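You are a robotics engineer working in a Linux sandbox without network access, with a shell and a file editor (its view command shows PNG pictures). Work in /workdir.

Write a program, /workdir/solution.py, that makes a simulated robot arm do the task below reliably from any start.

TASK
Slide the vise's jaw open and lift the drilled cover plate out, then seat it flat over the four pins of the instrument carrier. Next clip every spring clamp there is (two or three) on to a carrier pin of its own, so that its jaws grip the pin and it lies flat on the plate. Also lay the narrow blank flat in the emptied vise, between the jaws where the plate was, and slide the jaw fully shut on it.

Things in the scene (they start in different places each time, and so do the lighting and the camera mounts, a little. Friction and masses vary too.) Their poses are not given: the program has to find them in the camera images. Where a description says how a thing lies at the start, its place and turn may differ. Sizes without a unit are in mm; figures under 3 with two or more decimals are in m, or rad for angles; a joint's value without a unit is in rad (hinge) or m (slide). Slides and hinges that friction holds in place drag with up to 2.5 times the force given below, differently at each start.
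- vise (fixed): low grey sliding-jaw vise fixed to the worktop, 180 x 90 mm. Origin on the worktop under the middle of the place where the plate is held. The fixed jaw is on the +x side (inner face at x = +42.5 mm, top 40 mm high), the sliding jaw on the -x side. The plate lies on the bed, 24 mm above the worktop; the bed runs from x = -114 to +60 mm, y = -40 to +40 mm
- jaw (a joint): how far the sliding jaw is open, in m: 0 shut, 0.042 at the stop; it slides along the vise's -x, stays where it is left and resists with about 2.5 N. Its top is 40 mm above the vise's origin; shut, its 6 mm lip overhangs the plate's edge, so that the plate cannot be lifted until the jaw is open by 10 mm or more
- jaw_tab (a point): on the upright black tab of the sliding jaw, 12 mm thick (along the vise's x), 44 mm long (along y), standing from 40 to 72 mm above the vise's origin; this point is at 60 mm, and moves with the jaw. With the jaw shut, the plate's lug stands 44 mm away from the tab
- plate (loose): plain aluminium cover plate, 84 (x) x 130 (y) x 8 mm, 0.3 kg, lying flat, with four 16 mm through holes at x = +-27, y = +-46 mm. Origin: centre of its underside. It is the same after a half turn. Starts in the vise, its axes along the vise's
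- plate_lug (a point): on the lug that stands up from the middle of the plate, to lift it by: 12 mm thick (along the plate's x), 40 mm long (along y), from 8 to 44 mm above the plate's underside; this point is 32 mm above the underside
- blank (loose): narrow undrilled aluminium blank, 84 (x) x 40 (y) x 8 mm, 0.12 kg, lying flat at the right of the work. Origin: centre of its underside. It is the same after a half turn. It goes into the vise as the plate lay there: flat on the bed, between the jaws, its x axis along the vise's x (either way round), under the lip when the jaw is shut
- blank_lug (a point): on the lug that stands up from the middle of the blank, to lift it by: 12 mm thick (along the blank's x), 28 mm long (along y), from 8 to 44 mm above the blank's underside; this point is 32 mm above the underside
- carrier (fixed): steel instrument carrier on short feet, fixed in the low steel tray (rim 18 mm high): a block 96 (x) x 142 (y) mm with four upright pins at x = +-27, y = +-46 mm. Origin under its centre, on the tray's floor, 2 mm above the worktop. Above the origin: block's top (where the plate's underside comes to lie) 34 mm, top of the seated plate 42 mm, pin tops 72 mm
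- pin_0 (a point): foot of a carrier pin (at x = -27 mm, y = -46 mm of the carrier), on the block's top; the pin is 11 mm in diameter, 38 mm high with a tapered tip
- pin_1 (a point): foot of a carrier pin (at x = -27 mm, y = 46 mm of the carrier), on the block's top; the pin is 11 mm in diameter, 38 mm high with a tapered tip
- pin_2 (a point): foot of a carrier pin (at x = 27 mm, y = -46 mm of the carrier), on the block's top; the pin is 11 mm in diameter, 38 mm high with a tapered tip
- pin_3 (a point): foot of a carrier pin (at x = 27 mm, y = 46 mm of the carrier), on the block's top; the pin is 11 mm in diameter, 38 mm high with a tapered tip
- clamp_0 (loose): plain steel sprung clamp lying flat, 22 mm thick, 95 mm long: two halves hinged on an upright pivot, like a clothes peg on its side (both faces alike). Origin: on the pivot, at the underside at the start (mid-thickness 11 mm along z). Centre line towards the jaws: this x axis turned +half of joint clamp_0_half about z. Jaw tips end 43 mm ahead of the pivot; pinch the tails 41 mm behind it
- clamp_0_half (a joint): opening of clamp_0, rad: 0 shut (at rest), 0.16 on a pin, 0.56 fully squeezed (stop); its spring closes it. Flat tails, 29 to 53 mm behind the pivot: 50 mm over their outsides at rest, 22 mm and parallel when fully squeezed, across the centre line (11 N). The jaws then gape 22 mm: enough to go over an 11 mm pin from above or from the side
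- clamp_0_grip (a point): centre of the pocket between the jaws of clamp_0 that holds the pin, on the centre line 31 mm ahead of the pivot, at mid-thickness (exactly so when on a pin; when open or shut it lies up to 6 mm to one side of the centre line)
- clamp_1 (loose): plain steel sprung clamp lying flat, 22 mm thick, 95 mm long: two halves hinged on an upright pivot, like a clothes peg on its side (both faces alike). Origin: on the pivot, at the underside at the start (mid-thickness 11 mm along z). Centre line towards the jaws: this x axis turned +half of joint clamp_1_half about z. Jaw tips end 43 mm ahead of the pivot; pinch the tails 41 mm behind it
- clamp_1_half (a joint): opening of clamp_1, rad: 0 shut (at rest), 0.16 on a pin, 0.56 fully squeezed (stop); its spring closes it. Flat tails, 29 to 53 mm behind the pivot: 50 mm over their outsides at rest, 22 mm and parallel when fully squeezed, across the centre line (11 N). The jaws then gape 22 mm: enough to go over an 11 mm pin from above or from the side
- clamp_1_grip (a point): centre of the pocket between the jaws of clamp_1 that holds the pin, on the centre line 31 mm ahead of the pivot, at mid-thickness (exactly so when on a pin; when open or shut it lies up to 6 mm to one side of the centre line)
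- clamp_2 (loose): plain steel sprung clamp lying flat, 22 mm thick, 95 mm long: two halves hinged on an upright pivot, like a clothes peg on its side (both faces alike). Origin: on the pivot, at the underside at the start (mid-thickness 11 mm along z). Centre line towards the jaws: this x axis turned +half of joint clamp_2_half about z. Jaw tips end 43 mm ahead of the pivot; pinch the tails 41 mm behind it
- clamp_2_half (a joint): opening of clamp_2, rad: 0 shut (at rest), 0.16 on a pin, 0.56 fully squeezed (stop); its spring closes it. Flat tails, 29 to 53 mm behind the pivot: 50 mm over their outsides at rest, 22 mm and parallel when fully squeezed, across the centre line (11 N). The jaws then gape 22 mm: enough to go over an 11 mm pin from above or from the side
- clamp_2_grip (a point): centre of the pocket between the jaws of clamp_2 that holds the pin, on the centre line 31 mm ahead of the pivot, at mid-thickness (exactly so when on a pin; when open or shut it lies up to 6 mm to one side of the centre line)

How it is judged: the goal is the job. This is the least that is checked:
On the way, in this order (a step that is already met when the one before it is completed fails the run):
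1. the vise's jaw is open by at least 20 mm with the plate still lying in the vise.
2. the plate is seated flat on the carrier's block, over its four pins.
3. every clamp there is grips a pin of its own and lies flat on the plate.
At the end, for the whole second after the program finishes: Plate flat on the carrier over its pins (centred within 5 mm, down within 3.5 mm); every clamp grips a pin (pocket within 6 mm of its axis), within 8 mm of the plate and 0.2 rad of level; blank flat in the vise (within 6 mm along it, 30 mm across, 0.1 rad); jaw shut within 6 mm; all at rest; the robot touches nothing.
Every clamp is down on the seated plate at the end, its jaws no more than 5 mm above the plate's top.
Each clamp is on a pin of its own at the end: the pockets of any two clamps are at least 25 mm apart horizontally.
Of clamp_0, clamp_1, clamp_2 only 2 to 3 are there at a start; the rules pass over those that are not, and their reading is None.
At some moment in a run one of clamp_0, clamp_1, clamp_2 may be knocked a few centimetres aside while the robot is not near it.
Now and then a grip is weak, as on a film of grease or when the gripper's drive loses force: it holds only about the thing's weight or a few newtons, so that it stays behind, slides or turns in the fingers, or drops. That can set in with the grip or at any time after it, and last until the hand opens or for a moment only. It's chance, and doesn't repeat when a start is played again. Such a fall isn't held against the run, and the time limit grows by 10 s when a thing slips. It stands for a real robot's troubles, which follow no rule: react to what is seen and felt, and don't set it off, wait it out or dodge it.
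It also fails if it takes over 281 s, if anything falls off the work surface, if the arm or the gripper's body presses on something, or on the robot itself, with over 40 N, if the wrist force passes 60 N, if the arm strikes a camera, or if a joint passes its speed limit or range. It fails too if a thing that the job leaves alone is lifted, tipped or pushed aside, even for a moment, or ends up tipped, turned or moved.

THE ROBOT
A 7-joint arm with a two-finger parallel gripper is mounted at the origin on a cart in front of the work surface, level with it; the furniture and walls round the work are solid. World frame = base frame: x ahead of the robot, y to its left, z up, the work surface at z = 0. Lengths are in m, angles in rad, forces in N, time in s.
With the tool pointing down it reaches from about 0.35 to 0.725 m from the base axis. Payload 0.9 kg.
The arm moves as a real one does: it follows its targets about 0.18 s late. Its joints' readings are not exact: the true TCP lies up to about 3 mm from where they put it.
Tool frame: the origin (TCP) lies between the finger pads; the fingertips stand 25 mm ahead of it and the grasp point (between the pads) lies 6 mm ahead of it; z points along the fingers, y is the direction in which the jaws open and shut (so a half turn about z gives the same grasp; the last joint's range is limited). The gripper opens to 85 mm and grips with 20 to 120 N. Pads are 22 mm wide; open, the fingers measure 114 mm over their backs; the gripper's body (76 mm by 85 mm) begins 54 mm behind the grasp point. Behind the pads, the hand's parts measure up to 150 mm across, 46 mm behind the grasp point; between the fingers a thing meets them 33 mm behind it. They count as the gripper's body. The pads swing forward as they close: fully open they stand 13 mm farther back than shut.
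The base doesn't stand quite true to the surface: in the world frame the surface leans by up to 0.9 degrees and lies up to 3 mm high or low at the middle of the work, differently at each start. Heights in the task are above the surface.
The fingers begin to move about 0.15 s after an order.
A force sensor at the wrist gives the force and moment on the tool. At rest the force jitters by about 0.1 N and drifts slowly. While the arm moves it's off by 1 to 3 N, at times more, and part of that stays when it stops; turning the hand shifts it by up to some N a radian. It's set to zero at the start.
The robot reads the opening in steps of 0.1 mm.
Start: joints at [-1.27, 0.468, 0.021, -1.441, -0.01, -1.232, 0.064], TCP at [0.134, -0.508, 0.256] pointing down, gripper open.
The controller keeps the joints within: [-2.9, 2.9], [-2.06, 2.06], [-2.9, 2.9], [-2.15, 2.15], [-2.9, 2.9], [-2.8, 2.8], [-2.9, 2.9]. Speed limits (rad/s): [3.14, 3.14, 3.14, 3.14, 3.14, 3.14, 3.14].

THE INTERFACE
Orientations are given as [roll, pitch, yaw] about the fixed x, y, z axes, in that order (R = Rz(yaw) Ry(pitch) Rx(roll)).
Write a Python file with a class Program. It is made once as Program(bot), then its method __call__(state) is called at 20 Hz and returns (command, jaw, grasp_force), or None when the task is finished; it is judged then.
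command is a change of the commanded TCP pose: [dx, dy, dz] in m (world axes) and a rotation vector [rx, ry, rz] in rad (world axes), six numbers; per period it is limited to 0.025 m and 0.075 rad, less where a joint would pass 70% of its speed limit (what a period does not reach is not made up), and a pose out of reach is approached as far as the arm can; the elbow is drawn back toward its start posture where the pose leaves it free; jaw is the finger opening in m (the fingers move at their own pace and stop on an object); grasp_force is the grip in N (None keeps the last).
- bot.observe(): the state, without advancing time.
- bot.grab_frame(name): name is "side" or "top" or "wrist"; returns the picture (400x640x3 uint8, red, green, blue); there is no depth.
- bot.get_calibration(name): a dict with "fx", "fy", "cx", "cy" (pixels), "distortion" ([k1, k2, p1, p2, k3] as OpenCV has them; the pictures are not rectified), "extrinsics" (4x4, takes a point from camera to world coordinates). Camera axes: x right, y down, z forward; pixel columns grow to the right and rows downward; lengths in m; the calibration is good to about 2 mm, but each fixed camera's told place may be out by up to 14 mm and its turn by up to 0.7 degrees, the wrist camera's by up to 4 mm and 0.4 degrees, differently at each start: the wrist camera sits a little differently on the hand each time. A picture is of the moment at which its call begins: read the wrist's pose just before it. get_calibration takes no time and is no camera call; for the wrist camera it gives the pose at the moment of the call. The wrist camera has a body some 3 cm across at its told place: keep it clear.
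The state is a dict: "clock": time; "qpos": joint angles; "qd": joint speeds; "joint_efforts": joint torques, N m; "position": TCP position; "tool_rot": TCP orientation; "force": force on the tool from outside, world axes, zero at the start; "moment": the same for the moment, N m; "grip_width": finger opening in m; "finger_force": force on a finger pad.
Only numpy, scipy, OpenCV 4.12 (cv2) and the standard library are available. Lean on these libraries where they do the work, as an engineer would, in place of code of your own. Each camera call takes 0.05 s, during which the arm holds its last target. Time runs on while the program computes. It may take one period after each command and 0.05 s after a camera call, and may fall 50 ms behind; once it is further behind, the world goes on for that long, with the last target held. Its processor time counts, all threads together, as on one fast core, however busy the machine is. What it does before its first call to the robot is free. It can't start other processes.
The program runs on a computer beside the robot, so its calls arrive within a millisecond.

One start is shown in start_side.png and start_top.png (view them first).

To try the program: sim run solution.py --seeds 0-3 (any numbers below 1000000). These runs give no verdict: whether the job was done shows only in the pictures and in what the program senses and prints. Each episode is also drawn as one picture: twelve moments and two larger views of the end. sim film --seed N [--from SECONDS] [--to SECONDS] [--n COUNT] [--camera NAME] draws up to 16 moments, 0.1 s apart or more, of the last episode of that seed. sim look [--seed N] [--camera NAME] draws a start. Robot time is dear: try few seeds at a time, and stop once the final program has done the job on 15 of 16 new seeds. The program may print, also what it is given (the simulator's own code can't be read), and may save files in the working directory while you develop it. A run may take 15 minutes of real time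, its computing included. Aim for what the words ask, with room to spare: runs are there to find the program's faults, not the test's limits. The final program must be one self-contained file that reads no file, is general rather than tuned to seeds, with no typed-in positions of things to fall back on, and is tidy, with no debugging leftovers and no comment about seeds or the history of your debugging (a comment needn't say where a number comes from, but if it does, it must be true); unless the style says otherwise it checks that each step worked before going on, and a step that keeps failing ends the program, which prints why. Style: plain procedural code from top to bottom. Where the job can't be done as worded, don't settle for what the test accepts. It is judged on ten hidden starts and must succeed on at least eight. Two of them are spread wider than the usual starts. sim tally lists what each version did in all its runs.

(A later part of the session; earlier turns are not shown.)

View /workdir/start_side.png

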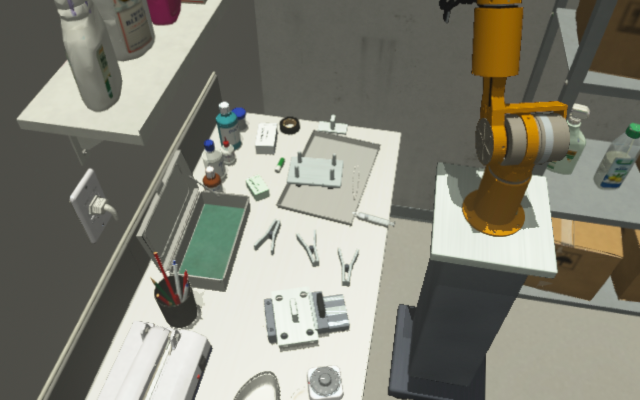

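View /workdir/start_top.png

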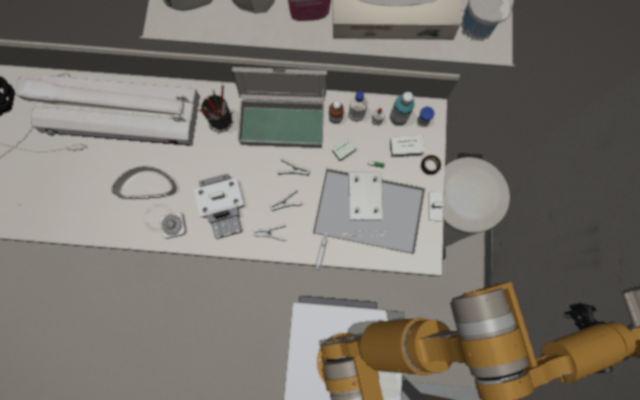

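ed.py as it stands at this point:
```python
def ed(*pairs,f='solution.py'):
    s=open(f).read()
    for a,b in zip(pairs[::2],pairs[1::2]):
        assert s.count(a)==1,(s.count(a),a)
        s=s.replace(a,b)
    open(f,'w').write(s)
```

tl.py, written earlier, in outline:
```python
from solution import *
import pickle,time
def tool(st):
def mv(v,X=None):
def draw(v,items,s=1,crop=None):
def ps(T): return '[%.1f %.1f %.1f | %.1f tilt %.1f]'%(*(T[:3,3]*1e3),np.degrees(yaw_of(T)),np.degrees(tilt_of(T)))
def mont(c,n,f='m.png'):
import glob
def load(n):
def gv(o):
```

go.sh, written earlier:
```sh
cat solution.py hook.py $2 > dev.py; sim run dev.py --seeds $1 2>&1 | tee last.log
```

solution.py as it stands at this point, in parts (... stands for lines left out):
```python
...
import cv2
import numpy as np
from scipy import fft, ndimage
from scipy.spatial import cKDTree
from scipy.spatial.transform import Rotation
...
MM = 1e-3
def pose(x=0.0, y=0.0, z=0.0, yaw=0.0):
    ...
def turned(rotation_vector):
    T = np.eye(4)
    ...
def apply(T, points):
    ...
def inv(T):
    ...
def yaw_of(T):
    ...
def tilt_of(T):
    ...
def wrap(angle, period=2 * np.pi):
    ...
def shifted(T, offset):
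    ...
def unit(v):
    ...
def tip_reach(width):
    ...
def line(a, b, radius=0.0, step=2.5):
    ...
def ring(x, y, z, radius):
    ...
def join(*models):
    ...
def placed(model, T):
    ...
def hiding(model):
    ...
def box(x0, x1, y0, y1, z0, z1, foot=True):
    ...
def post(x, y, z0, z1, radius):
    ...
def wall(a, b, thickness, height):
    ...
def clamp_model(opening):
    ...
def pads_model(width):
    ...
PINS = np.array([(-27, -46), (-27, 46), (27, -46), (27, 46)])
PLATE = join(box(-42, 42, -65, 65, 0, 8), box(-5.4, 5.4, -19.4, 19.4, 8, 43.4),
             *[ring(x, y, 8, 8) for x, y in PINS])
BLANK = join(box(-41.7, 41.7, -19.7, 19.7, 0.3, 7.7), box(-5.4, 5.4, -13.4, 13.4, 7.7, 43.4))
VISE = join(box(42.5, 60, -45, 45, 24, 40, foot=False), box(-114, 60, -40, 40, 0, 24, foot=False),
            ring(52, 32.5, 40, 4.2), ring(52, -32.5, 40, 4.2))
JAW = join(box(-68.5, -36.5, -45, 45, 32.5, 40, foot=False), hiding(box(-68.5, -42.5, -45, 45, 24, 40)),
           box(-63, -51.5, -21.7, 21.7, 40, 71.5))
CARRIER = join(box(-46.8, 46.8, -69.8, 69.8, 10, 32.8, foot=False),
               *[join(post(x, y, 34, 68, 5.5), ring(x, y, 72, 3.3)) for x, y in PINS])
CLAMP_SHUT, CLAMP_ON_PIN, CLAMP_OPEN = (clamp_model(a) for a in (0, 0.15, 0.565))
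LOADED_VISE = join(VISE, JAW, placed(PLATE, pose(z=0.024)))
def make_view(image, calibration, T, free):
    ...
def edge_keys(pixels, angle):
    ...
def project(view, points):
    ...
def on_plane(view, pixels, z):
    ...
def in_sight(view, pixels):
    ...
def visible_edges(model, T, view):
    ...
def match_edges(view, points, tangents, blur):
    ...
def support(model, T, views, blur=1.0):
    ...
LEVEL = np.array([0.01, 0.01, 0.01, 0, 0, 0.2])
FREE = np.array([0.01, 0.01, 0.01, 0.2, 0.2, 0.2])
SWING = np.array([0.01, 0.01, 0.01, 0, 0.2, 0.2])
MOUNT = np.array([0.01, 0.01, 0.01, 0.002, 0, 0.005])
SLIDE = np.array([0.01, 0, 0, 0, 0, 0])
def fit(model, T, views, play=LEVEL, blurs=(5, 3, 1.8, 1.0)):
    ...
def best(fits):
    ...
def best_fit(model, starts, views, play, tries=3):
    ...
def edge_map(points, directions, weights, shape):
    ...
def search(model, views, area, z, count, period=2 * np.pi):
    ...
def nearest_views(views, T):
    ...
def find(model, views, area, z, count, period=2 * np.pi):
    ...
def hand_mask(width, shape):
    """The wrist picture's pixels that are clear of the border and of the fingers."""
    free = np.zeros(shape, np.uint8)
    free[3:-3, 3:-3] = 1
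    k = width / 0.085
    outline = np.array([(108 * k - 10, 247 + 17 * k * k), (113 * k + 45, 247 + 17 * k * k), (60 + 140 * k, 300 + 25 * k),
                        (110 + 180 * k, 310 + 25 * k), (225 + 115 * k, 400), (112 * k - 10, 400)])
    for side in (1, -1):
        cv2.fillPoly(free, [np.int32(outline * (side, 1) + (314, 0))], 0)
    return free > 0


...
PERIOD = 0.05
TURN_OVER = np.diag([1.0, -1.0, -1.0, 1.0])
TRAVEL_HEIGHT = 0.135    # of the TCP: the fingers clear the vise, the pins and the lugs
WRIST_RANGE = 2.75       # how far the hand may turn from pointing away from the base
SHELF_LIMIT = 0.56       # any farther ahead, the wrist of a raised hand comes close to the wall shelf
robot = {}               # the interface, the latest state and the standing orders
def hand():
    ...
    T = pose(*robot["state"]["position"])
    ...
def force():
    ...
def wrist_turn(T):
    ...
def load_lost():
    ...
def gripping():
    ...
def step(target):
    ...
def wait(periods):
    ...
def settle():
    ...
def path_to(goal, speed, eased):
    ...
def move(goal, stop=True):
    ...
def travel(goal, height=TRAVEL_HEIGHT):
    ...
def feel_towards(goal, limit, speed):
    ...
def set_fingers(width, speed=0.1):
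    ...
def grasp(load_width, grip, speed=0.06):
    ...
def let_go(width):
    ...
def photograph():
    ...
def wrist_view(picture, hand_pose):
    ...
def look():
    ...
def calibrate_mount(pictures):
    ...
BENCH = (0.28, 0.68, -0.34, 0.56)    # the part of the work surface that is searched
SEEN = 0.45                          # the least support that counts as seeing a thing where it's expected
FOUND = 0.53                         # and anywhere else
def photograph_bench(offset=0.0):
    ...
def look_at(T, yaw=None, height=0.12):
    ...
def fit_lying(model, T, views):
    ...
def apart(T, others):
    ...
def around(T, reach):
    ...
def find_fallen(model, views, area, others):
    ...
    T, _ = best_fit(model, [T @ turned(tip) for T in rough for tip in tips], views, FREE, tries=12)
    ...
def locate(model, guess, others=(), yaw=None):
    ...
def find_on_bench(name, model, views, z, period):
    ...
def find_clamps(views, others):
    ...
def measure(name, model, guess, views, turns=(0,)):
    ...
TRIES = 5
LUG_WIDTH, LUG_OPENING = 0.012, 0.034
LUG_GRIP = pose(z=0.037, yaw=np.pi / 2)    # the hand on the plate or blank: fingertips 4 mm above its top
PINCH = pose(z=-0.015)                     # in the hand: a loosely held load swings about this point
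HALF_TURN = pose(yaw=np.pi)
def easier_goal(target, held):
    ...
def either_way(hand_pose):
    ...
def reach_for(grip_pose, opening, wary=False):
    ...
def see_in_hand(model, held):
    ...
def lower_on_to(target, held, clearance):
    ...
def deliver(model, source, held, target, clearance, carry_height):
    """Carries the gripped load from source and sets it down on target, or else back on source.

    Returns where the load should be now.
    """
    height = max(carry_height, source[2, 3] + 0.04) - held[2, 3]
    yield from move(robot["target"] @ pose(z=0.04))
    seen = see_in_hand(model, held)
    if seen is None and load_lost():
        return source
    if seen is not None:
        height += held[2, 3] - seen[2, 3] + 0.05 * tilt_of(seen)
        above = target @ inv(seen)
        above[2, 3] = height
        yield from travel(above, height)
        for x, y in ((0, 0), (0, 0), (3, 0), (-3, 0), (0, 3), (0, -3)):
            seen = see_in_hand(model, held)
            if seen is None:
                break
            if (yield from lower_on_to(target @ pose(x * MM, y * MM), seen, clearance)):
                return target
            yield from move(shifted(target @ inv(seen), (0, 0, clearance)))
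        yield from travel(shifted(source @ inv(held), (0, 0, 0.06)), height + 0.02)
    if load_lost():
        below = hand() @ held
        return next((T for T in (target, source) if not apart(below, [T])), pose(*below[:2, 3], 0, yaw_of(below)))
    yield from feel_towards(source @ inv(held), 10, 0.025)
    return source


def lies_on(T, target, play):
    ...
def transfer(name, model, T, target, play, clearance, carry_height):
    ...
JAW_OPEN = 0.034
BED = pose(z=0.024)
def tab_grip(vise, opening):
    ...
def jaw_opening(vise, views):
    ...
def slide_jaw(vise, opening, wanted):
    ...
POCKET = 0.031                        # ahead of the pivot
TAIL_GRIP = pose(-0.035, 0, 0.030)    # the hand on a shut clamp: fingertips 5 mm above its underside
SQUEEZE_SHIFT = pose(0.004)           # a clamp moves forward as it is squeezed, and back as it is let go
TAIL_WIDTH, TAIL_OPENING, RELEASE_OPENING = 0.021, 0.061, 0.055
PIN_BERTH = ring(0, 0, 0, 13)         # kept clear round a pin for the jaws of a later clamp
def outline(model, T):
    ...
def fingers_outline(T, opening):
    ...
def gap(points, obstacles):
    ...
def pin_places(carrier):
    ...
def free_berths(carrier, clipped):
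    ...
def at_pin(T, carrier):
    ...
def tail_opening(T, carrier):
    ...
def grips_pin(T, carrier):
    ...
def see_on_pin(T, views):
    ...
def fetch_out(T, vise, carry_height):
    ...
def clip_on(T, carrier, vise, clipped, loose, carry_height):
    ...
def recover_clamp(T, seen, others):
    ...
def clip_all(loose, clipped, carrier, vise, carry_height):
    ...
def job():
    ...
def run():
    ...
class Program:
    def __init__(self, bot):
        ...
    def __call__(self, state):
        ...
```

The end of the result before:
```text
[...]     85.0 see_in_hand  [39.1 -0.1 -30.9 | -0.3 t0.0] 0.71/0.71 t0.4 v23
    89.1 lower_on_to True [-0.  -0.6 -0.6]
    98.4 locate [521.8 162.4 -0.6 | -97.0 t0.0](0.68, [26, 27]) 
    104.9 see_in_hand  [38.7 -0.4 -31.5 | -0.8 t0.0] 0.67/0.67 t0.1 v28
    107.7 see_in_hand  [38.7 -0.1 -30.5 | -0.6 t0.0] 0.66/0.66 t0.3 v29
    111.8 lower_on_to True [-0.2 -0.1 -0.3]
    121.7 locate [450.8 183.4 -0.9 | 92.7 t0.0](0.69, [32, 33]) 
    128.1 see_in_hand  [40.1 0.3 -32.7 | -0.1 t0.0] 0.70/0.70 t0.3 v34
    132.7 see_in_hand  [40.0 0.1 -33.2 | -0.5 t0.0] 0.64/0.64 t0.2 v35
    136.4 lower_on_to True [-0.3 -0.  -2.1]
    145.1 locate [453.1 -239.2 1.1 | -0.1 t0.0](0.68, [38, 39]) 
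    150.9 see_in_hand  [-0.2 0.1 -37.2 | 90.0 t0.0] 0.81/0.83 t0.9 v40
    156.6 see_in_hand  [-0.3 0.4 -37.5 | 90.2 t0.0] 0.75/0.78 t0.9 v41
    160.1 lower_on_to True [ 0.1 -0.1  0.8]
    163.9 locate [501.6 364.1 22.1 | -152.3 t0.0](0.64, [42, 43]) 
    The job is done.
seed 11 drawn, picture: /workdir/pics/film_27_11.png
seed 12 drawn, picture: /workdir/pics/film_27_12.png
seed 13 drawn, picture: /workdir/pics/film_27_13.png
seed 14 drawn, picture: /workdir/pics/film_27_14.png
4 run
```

```bash
cd /workdir; python3 - <<'E'
from ed import ed
ed('''    outline = np.array([(108 * k - 10, 247 + 17 * k * k), (113 * k + 45, 247 + 17 * k * k), (60 + 140 * k, 300 + 25 * k),
                        (110 + 180 * k, 310 + 25 * k), (225 + 115 * k, 400), (112 * k - 10, 400)])''','''    tip = 247 + 17 * k * k
    finger = np.array([(108 * k - 10, tip), (113 * k + 45, tip), (60 + 140 * k, 300 + 25 * k),
                       (110 + 180 * k, 310 + 25 * k), (225 + 115 * k, 400), (112 * k - 10, 400)])''',
'np.int32(outline *','np.int32(finger *',
'''    seen = see_in_hand(model, held)
    if seen is None and load_lost():''','''    seen = see_in_hand(model, held)
    if load_lost():''')
from tl import *
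V,S=load(53327);tr(S,55.5,60,8)
E
sed -n '1,/^# -* finding things/p' solution.py | grep -n -e '#' -e '"""' | head -80; sim run solution.py --seeds 100-103; sim run solution.py --seeds 104-107
cat > ends.py <<'E'
import sys,glob,cv2,numpy as np,os
c=[]
for s in sys.argv[1:]:
    im=cv2.imread(max(glob.glob(f'pics/film_*_{s}.png'),key=os.path.getmtime))
    a=np.hstack([im[690:1090,80:520],cv2.resize(im[780:1030,720:1060],(544,400),interpolation=cv2.INTER_CUBIC)]).copy();cv2.putText(a,s,(5,40),0,1,(0,0,255),2);c.append(a)
cv2.imwrite('m.png',np.vstack([np.hstack(c[i:i+2]) for i in range(0,len(c),2)]))
E
python3 ends.py $(seq 100 107)
```

View /workdir/m.png

```text
55.52 [470.4  17.  142.7] [-0.   0.3 -2. ] [ 0.2 -0.2 -3.6] [11.2 58.3  0. ]
56.39 [470.7  17.2 127.2] [-0.3  0.2 -9.2] [-0.5 -0.8 -3.7] [11.2 58.3  0. ]
56.79 [470.3  17.  118. ] [0.1 0.4 0.1] [-0.2 -0.4 -3. ] [11.2 58.3  0. ]
57.19 [470.4  17.  118.1] [ 0.   0.4 -2.8] [-0.2  0.  -2.9] [11.2 58.3  0. ]
57.59 [470.9  17.2 114.4] [-0.5  0.2 -6.2] [-0.3 -0.1 -3.1] [11.2 58.3  0. ]
57.99 [470.5  17.1 105.8] [-0.1  0.3 -4.8] [ 0.1 -0.1 -3.2] [10.9 62.7  0. ]
58.39 [470.5  17.1  98.5] [-0.1  0.3 -4.6] [ 0.3 -0.2 -2.9] [10.9 62.7  0. ]
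58.79 [470.5  17.1  91.3] [-0.   0.3 -4.6] [ 0.3 -0.1 -3.6] [10.9 62.7  0. ]
59.19 [470.5  17.1  84.2] [-0.   0.3 -4.6] [ 0.4 -0.3 -2.9] [10.9 62.7  0. ]
59.59 [470.   17.3  81.3] [0.4 0.1 1.1] [-8.1  2.8 14.6] [10.9 65.5 13.8]
59.99 [470.4  16.9  81.3] [0.6 0.4 0.1] [ 0.1 -0.2  0.3] [25.2  0.  34. ]
1:"""Moves the cover plate from the vise to the carrier, clamps it, and shuts the blank in the vise.
7:"""
18:# ---------------------------------------------------------------- geometry
21:    """A level 4x4 pose."""
61:    """How far the fingertips stand ahead of the TCP: they swing on a 57.5 mm link."""
65:# ---------------------------------------------------------------- edge models
66:# A model is (edges, solids). A row of edges is a point, its tangent and a signed
67:# radius (not zero for the outline of an upright cylinder). A solid is a box, as
68:# (model-to-box transform, half sizes), that hides edges. Sizes are given in mm,
69:# a little under the true ones where edges are rounded.
95:    """The model as something that only hides other edges."""
115:    """An upright strip from a to b; only its long edges show."""
123:    """A clamp with x along its centre line, opened by so many radians."""
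136:    """The finger pads' edges that the wrist camera sees, in the hand frame."""
161:# ---------------------------------------------------------------- vision
162:# A view is a dict: camera pose "T", intrinsics "K" and "dist", a mask "free" of the
163:# pixels that the hand doesn't cover, and the picture's edge points.
166:    """Finds the sub-pixel edge points of a picture, faint ones in shadow included."""
191:    """Pixels of world points (cv2.projectPoints also works out derivatives, and is slow)."""
201:    """Where the rays through the pixels meet the level plane at height z."""
214:    """World points and tangents of the model's edges that show in the view."""
229:    """For each model point: picture normal, offset along it to the edges nearby, and support (0 to 1)."""
244:    """The share of the model's visible edges that the views bear out."""
249:# How far a fit is expected to move a pose: along, then about, the model's axes.
258:    """Draws the model on to the edges in the views (damped Gauss-Newton). Returns pose and support."""
283:    """Fits from the most promising of the starting poses. Returns the best pose and its support."""
289:    """Grid of edge directions as doubled angles, so that crossing edges count against a match."""
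298:    """The level poses at height z within area (x0, x1, y0, y1) where the model's top edges correlate best."""
334:    """The three views that show the place closest to their middle."""
339:    """Fitted (pose, support) candidates, best first."""
346:    """The wrist picture's pixels that are clear of the border and of the fingers."""
358:# ---------------------------------------------------------------- arm and camera
362:TRAVEL_HEIGHT = 0.135    # of the TCP: the fingers clear the vise, the pins and the lugs
363:WRIST_RANGE = 2.75       # how far the hand may turn from pointing away from the base
364:SHELF_LIMIT = 0.56       # any farther ahead, the wrist of a raised hand comes close to the wall shelf
366:robot = {}               # the interface, the latest state and the standing orders
370:    """The measured pose of the hand."""
385:    """Whether the fingers have shut past the width of the load that they should be holding."""
394:    """One period: moves the commanded pose to target."""
415:    """One pose per period along the straight line to goal, turning the way that the wrist can."""
432:    """Moves through free space. Halts where the load is lost, so that it can be looked for there."""
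444:        robot["target"] = hand()    # the controller cut the motion short and won't make it up
448:    """Goes up to the given height, across, and down to goal."""
458:    """Creeps to goal, giving way to sideways forces. Stops and returns True on meeting the limit force."""
475:    """Opens or shuts the fingers until they rest; the hand gives way if they push on something fixed."""
489:    """Shuts the fingers; True if they stop on something of the given width."""
497:    """Opens the fingers and draws them straight back."""
504:    """Three wrist pictures averaged against noise, and the hand's pose for the middle one."""
523:    """Corrects the wrist camera's told mounting by where it sees the finger pads."""
534:# ---------------------------------------------------------------- finding things
seed 100: ran (197.54 s, 26.34 s of it while the program computed)
  peaks (forces smoothed over 0.04 s; joint_speed as a share of its limit): {'wrist_N': 24.1, 'joint_speed': 0.54}
  printed:
    The plate is not in its place; trying again.
    The blank is not in its place; trying again.
    The job is done.
seed 101: ran (187.6 s, 25.7 s of it while the program computed)
  peaks (forces smoothed over 0.04 s; joint_speed as a share of its limit): {'wrist_N': 31.31, 'joint_speed': 0.45}
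  printed:
    The plate is not in its place; trying again.
    The job is done.
seed 102: ran (171.98 s, 26.58 s of it while the program computed)
  peaks (forces smoothed over 0.04 s; joint_speed as a share of its limit): {'wrist_N': 23.03, 'joint_speed': 0.32}
  printed:
    The job is done.
seed 103: ran (185.17 s, 25.42 s of it while the program computed)
  peaks (forces smoothed over 0.04 s; joint_speed as a share of its limit): {'wrist_N': 29.49, 'joint_speed': 0.57}
  printed:
    The blank is not in its place; trying again.
    The job is done.
seed 100 drawn, picture: /workdir/pics/film_31_100.png
seed 101 drawn, picture: /workdir/pics/film_31_101.png
seed 102 drawn, picture: /workdir/pics/film_31_102.png
seed 103 drawn, picture: /workdir/pics/film_31_103.png
4 run
seed 104: ran (187.79 s, 27.59 s of it while the program computed)
  peaks (forces smoothed over 0.04 s; joint_speed as a share of its limit): {'wrist_N': 23.22, 'joint_speed': 0.44}
  printed:
    The plate is not in its place; trying again.
    The job is done.
seed 105: ran (168.64 s, 23.79 s of it while the program computed)
  peaks (forces smoothed over 0.04 s; joint_speed as a share of its limit): {'wrist_N': 26.19, 'joint_speed': 0.38}
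  printed:
    The job is done.
seed 106: ran (178.26 s, 25.31 s of it while the program computed)
  peaks (forces smoothed over 0.04 s; joint_speed as a share of its limit): {'wrist_N': 27.01, 'joint_speed': 0.48}
  printed:
    The job is done.
seed 107: ran (176.71 s, 30.31 s of it while the program computed)
  peaks (forces smoothed over 0.04 s; joint_speed as a share of its limit): {'wrist_N': 24.82, 'joint_speed': 0.53}
  printed:
    The job is done.
seed 104 drawn, picture: /workdir/pics/film_35_104.png
seed 105 drawn, picture: /workdir/pics/film_35_105.png
seed 106 drawn, picture: /workdir/pics/film_35_106.png
seed 107 drawn, picture: /workdir/pics/film_35_107.png
4 run
```

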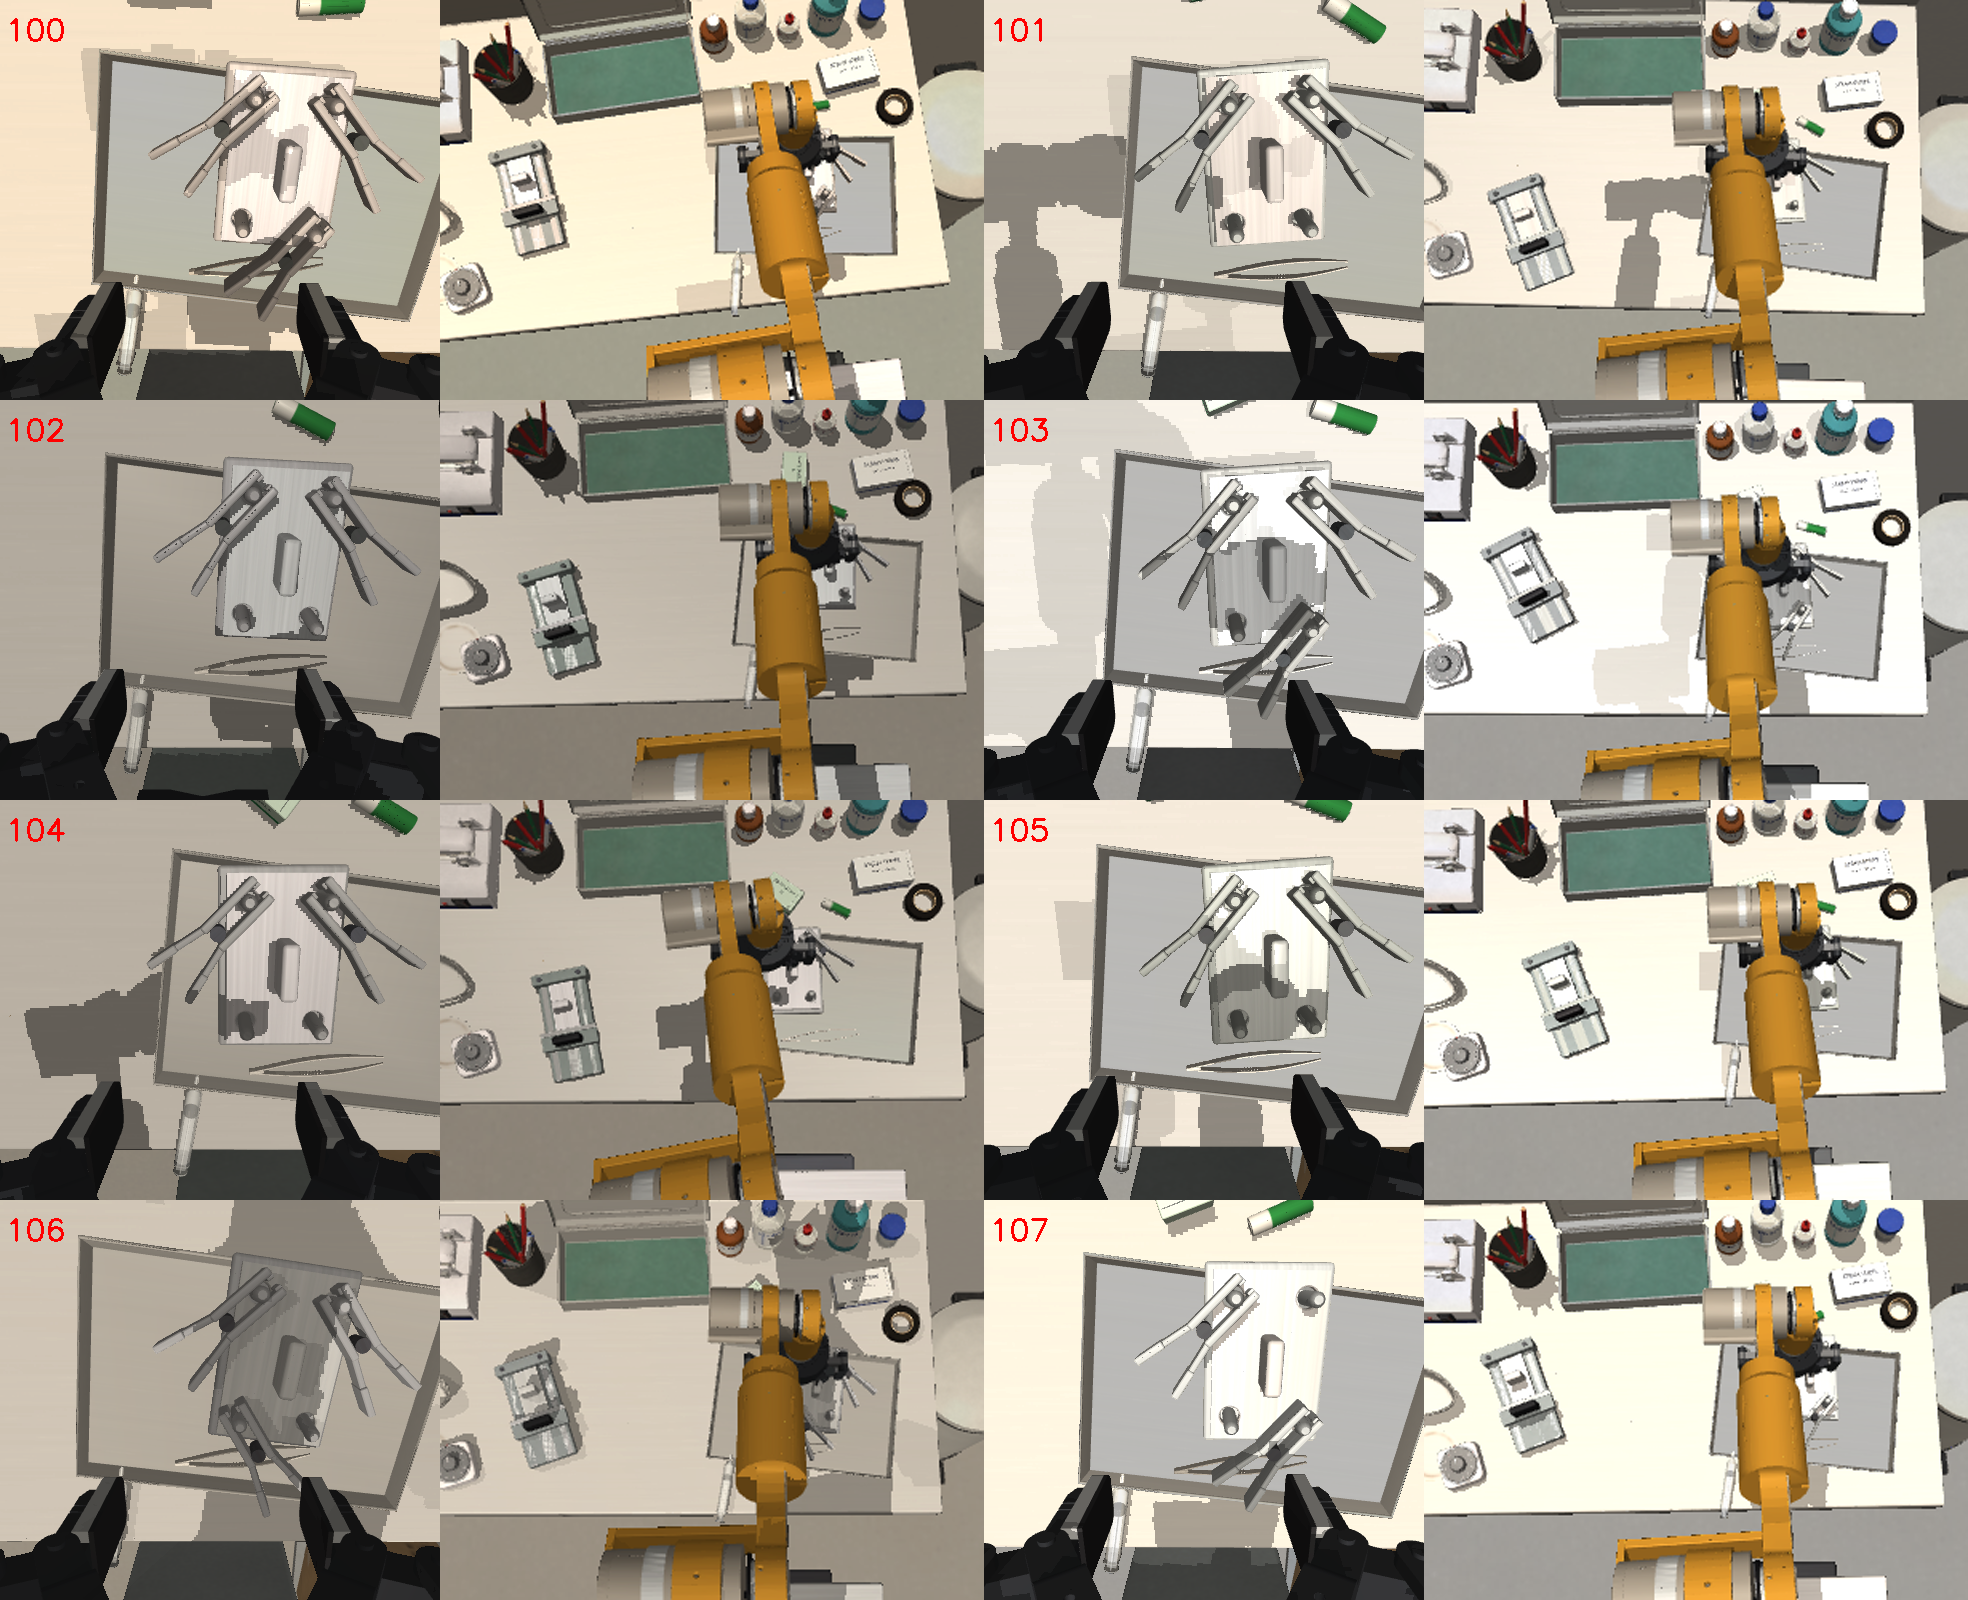

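```bash
cd /workdir; f(){ sim film --seed $1 --from $2 --to $3 --n 12 --camera wrist | awk '{print $2}'; }; L="$(f 100 47 60) $(f 101 47 60) $(f 104 48 61) $(f 100 146 168) $(f 103 136 158)"; python3 -c "
from tl import *
import sys
mont([cv2.resize(cv2.imread(f),None,fx=.82,fy=.82,interpolation=cv2.INTER_AREA) for f in sys.argv[1:]],2)" $L
```

View /workdir/m.png

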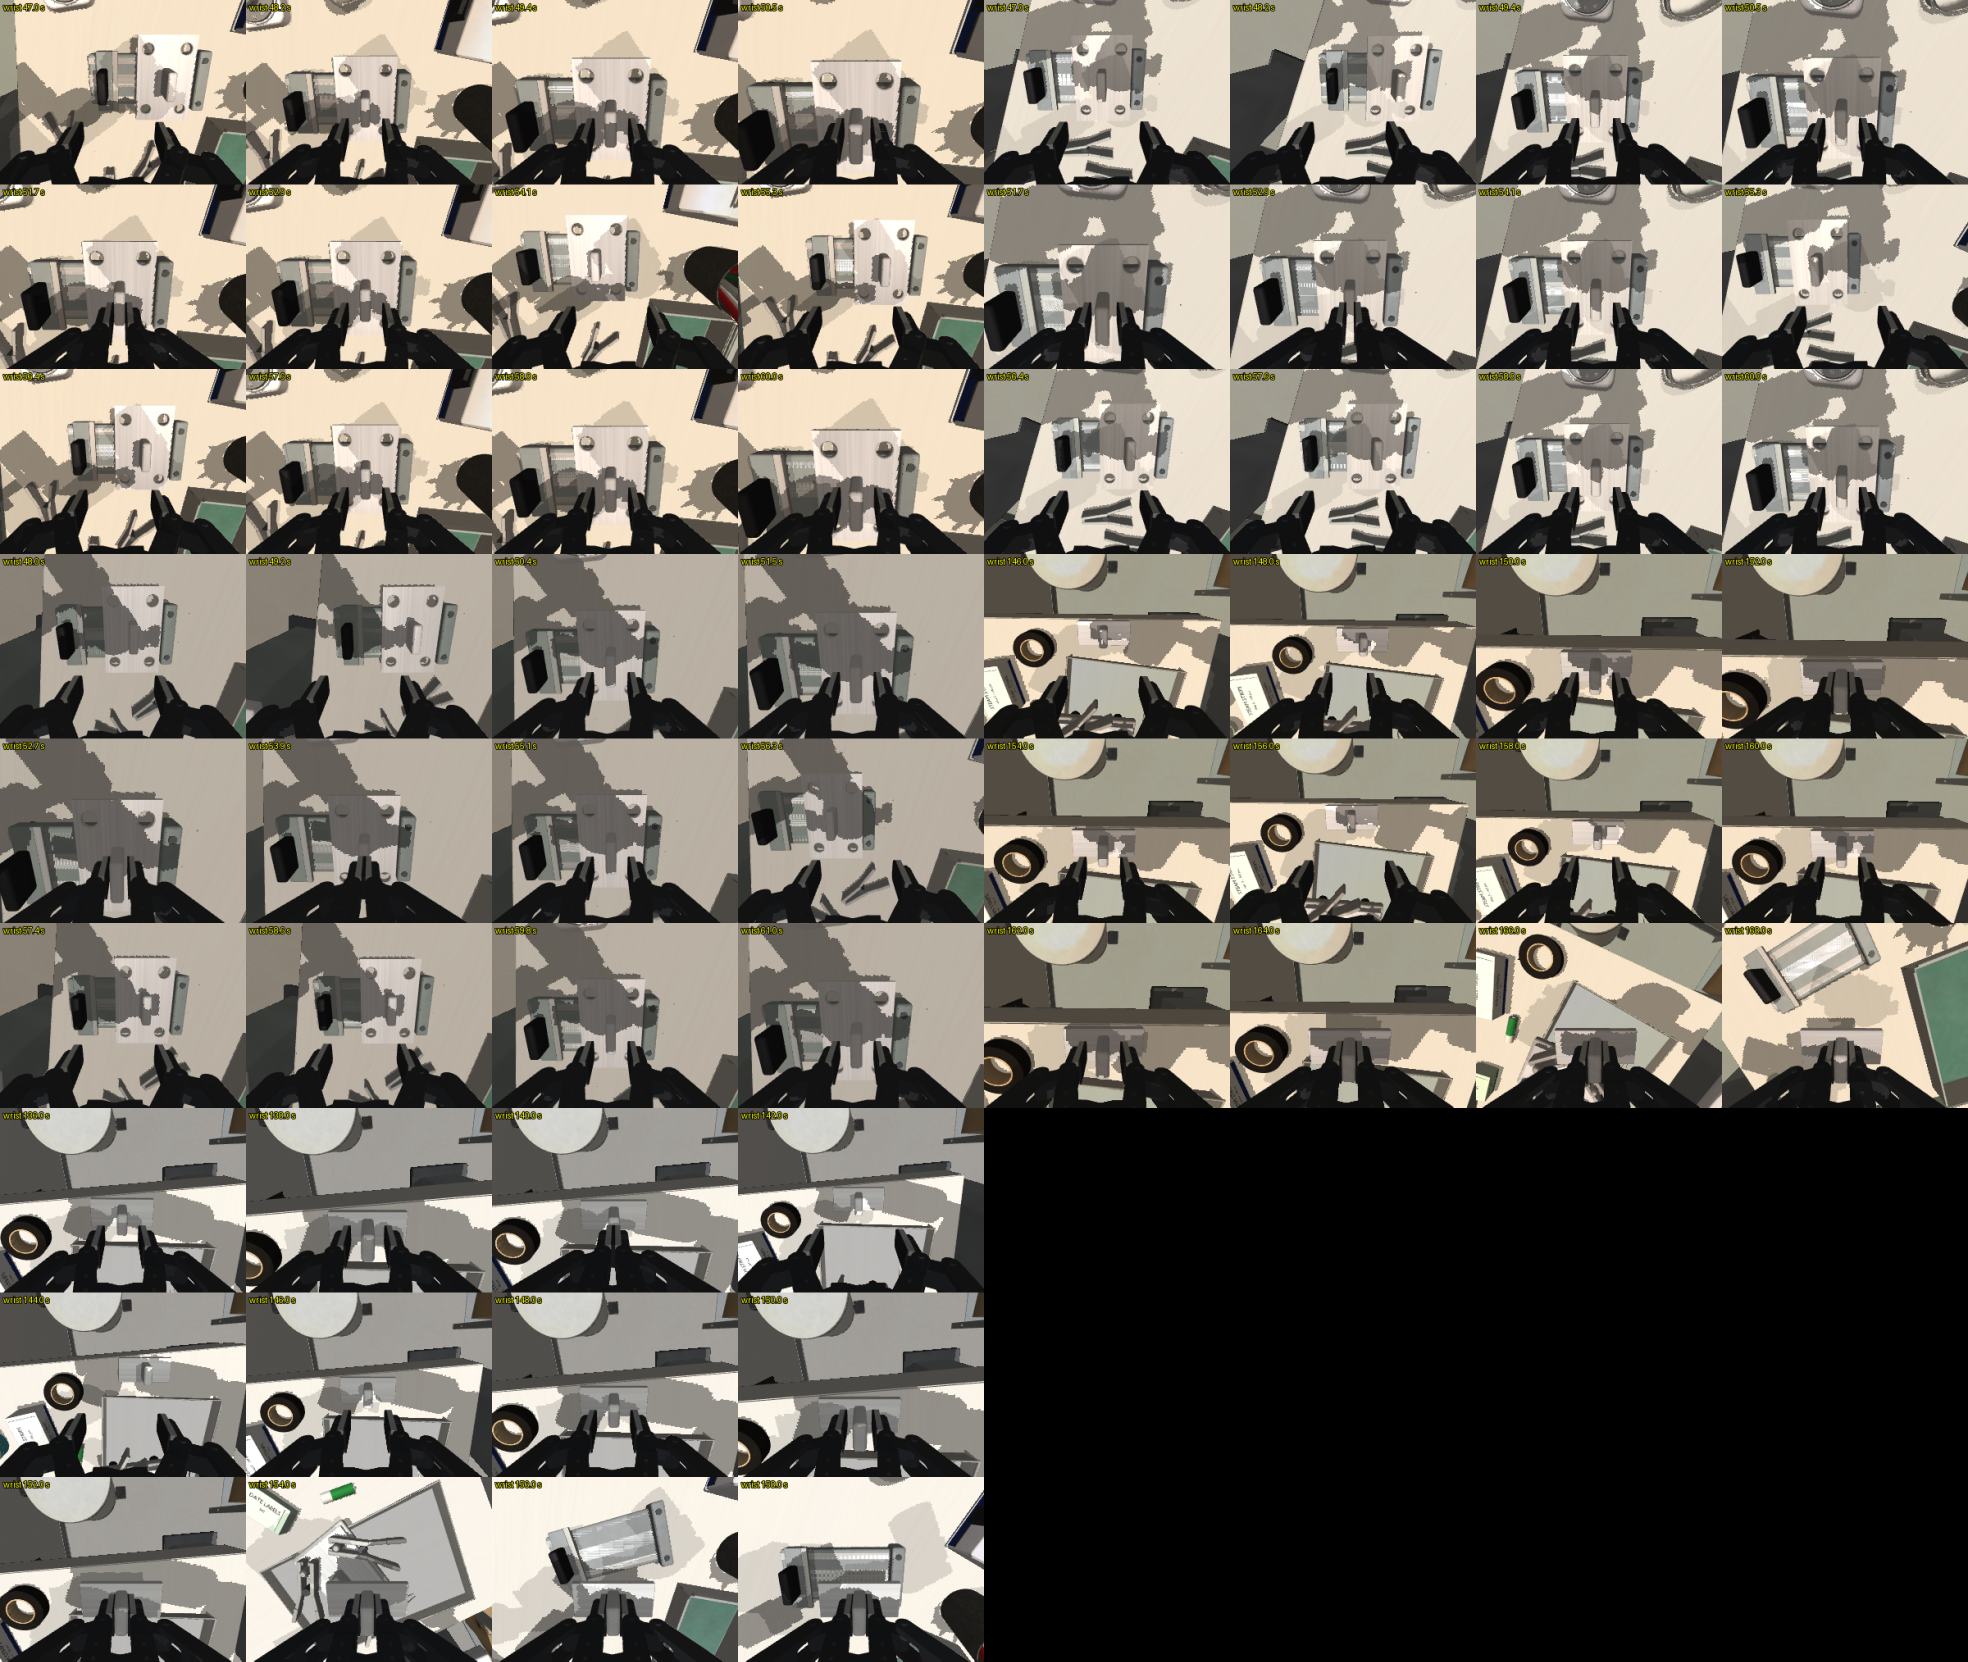

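```bash
cd /workdir; sim run solution.py --seeds 108-111; sim run solution.py --seeds 112-115; python3 ends.py $(seq 108 115)
```

View /workdir/m.png

```text
seed 108: ran (183.91 s, 26.96 s of it while the program computed)
  peaks (forces smoothed over 0.04 s; joint_speed as a share of its limit): {'wrist_N': 28.96, 'joint_speed': 0.34}
  printed:
    The job is done.
seed 109: ran (175.37 s, 30.22 s of it while the program computed)
  peaks (forces smoothed over 0.04 s; joint_speed as a share of its limit): {'wrist_N': 23.32, 'joint_speed': 0.34}
  printed:
    The job is done.
seed 110: ran (186.52 s, 26.97 s of it while the program computed)
  peaks (forces smoothed over 0.04 s; joint_speed as a share of its limit): {'wrist_N': 28.26, 'joint_speed': 0.51}
  printed:
    The job is done.
seed 111: ran (207.43 s, 32.28 s of it while the program computed)
  peaks (forces smoothed over 0.04 s; joint_speed as a share of its limit): {'wrist_N': 25.37, 'joint_speed': 0.67}
  printed:
    The job is done.
seed 108 drawn, picture: /workdir/pics/film_39_108.png
seed 109 drawn, picture: /workdir/pics/film_39_109.png
seed 110 drawn, picture: /workdir/pics/film_39_110.png
seed 111 drawn, picture: /workdir/pics/film_39_111.png
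4 run
seed 112: ran (169.95 s, 26.65 s of it while the program computed)
  peaks (forces smoothed over 0.04 s; joint_speed as a share of its limit): {'wrist_N': 27.22, 'joint_speed': 0.45}
  printed:
    The job is done.
seed 113: ran (175.5 s, 26.7 s of it while the program computed)
  peaks (forces smoothed over 0.04 s; joint_speed as a share of its limit): {'wrist_N': 28.47, 'joint_speed': 0.47}
  printed:
    The job is done.
seed 114: ran (170.57 s, 26.07 s of it while the program computed)
  peaks (forces smoothed over 0.04 s; joint_speed as a share of its limit): {'wrist_N': 27.24, 'joint_speed': 0.53}
  printed:
    The job is done.
seed 115: ran (180.47 s, 35.37 s of it while the program computed)
  peaks (forces smoothed over 0.04 s; joint_speed as a share of its limit): {'wrist_N': 25.83, 'joint_speed': 0.56}
  printed:
    The job is done.
seed 112 drawn, picture: /workdir/pics/film_43_112.png
seed 113 drawn, picture: /workdir/pics/film_43_113.png
seed 114 drawn, picture: /workdir/pics/film_43_114.png
seed 115 drawn, picture: /workdir/pics/film_43_115.png
4 run
```

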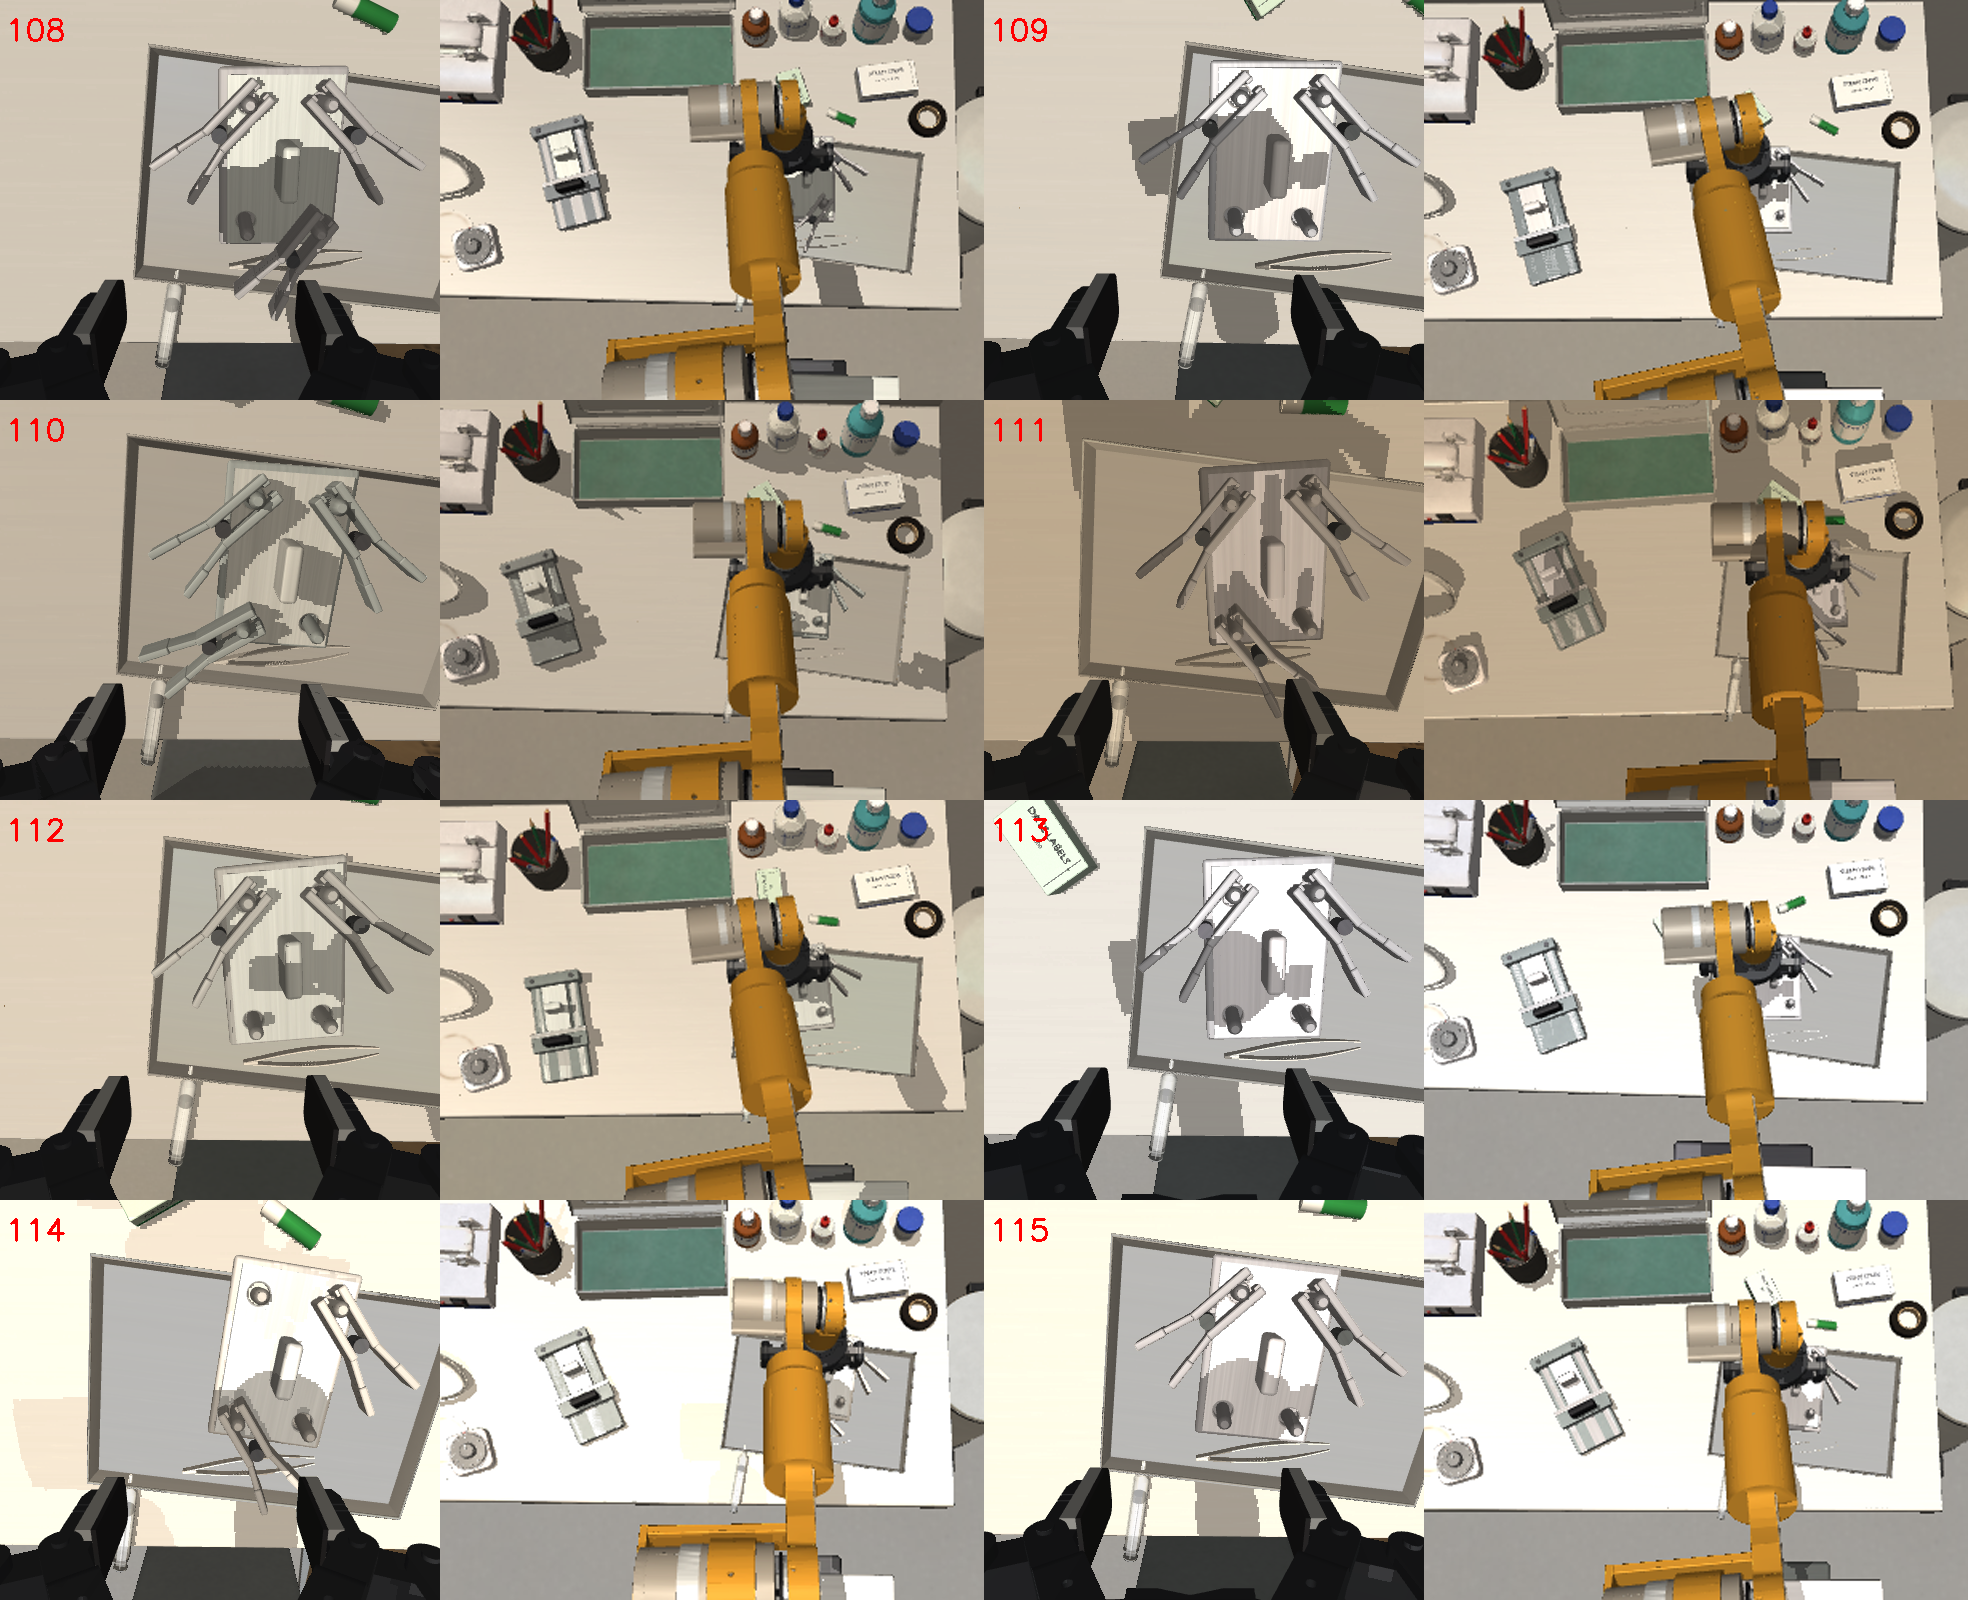

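```bash
cd /workdir; sim tally; grep -n -i -E 'seed|pickle|open\(|debug' solution.py; grep -n -E '^(import|from) ' solution.py; wc -l solution.py; mkdir -p dev; mv a?.py p?.py ba.py rect.py vis.py v1.py tl.py ed.py ends.py hook.py drop.py dev.py go.sh last.log m.png m2.png d dev/; ls
```

```text
version 1, p0.py: 1 runs, on seeds 0; peak wrist force 0 N, highest fall 0 mm, largest shift of a thing to be left alone 0 mm
version 2, p1.py: 1 runs, on seeds 0; peak wrist force 1 N, highest fall 0 mm, largest shift of a thing to be left alone 0 mm
version 3, dev.py: 1 runs, on seeds 0; peak wrist force 24 N, highest fall 0 mm, largest shift of a thing to be left alone 0 mm
version 4, dev.py: 4 runs, on seeds 1-4; peak wrist force 33 N, highest fall 0 mm, largest shift of a thing to be left alone 0 mm
version 5, dev.py: 4 runs, on seeds 5-8; peak wrist force 27 N, highest fall 67 mm, largest shift of a thing to be left alone 0 mm
version 6, dev.py: 4 runs, on seeds 5-8; peak wrist force 33 N, highest fall 0 mm, largest shift of a thing to be left alone 0 mm
version 7, dev.py: 4 runs, on seeds 5-8; peak wrist force 32 N, highest fall 82 mm, largest shift of a thing to be left alone 8 mm
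version 8, dev.py: 4 runs, on seeds 9-12; peak wrist force 28 N, highest fall 0 mm, largest shift of a thing to be left alone 0 mm
version 9, dev.py: 4 runs, on seeds 11-14; peak wrist force 29 N, highest fall 0 mm, largest shift of a thing to be left alone 0 mm
version 10, solution.py as it stands: 16 runs, on seeds 100-115; peak wrist force 31 N, highest fall 0 mm, largest shift of a thing to be left alone 0 mm
8:import cv2
9:import numpy as np
10:from scipy import fft, ndimage
11:from scipy.spatial import cKDTree
12:from scipy.spatial.transform import Rotation
990 solution.py
dev
pics
solution.py
start_side.png
start_top.png
```

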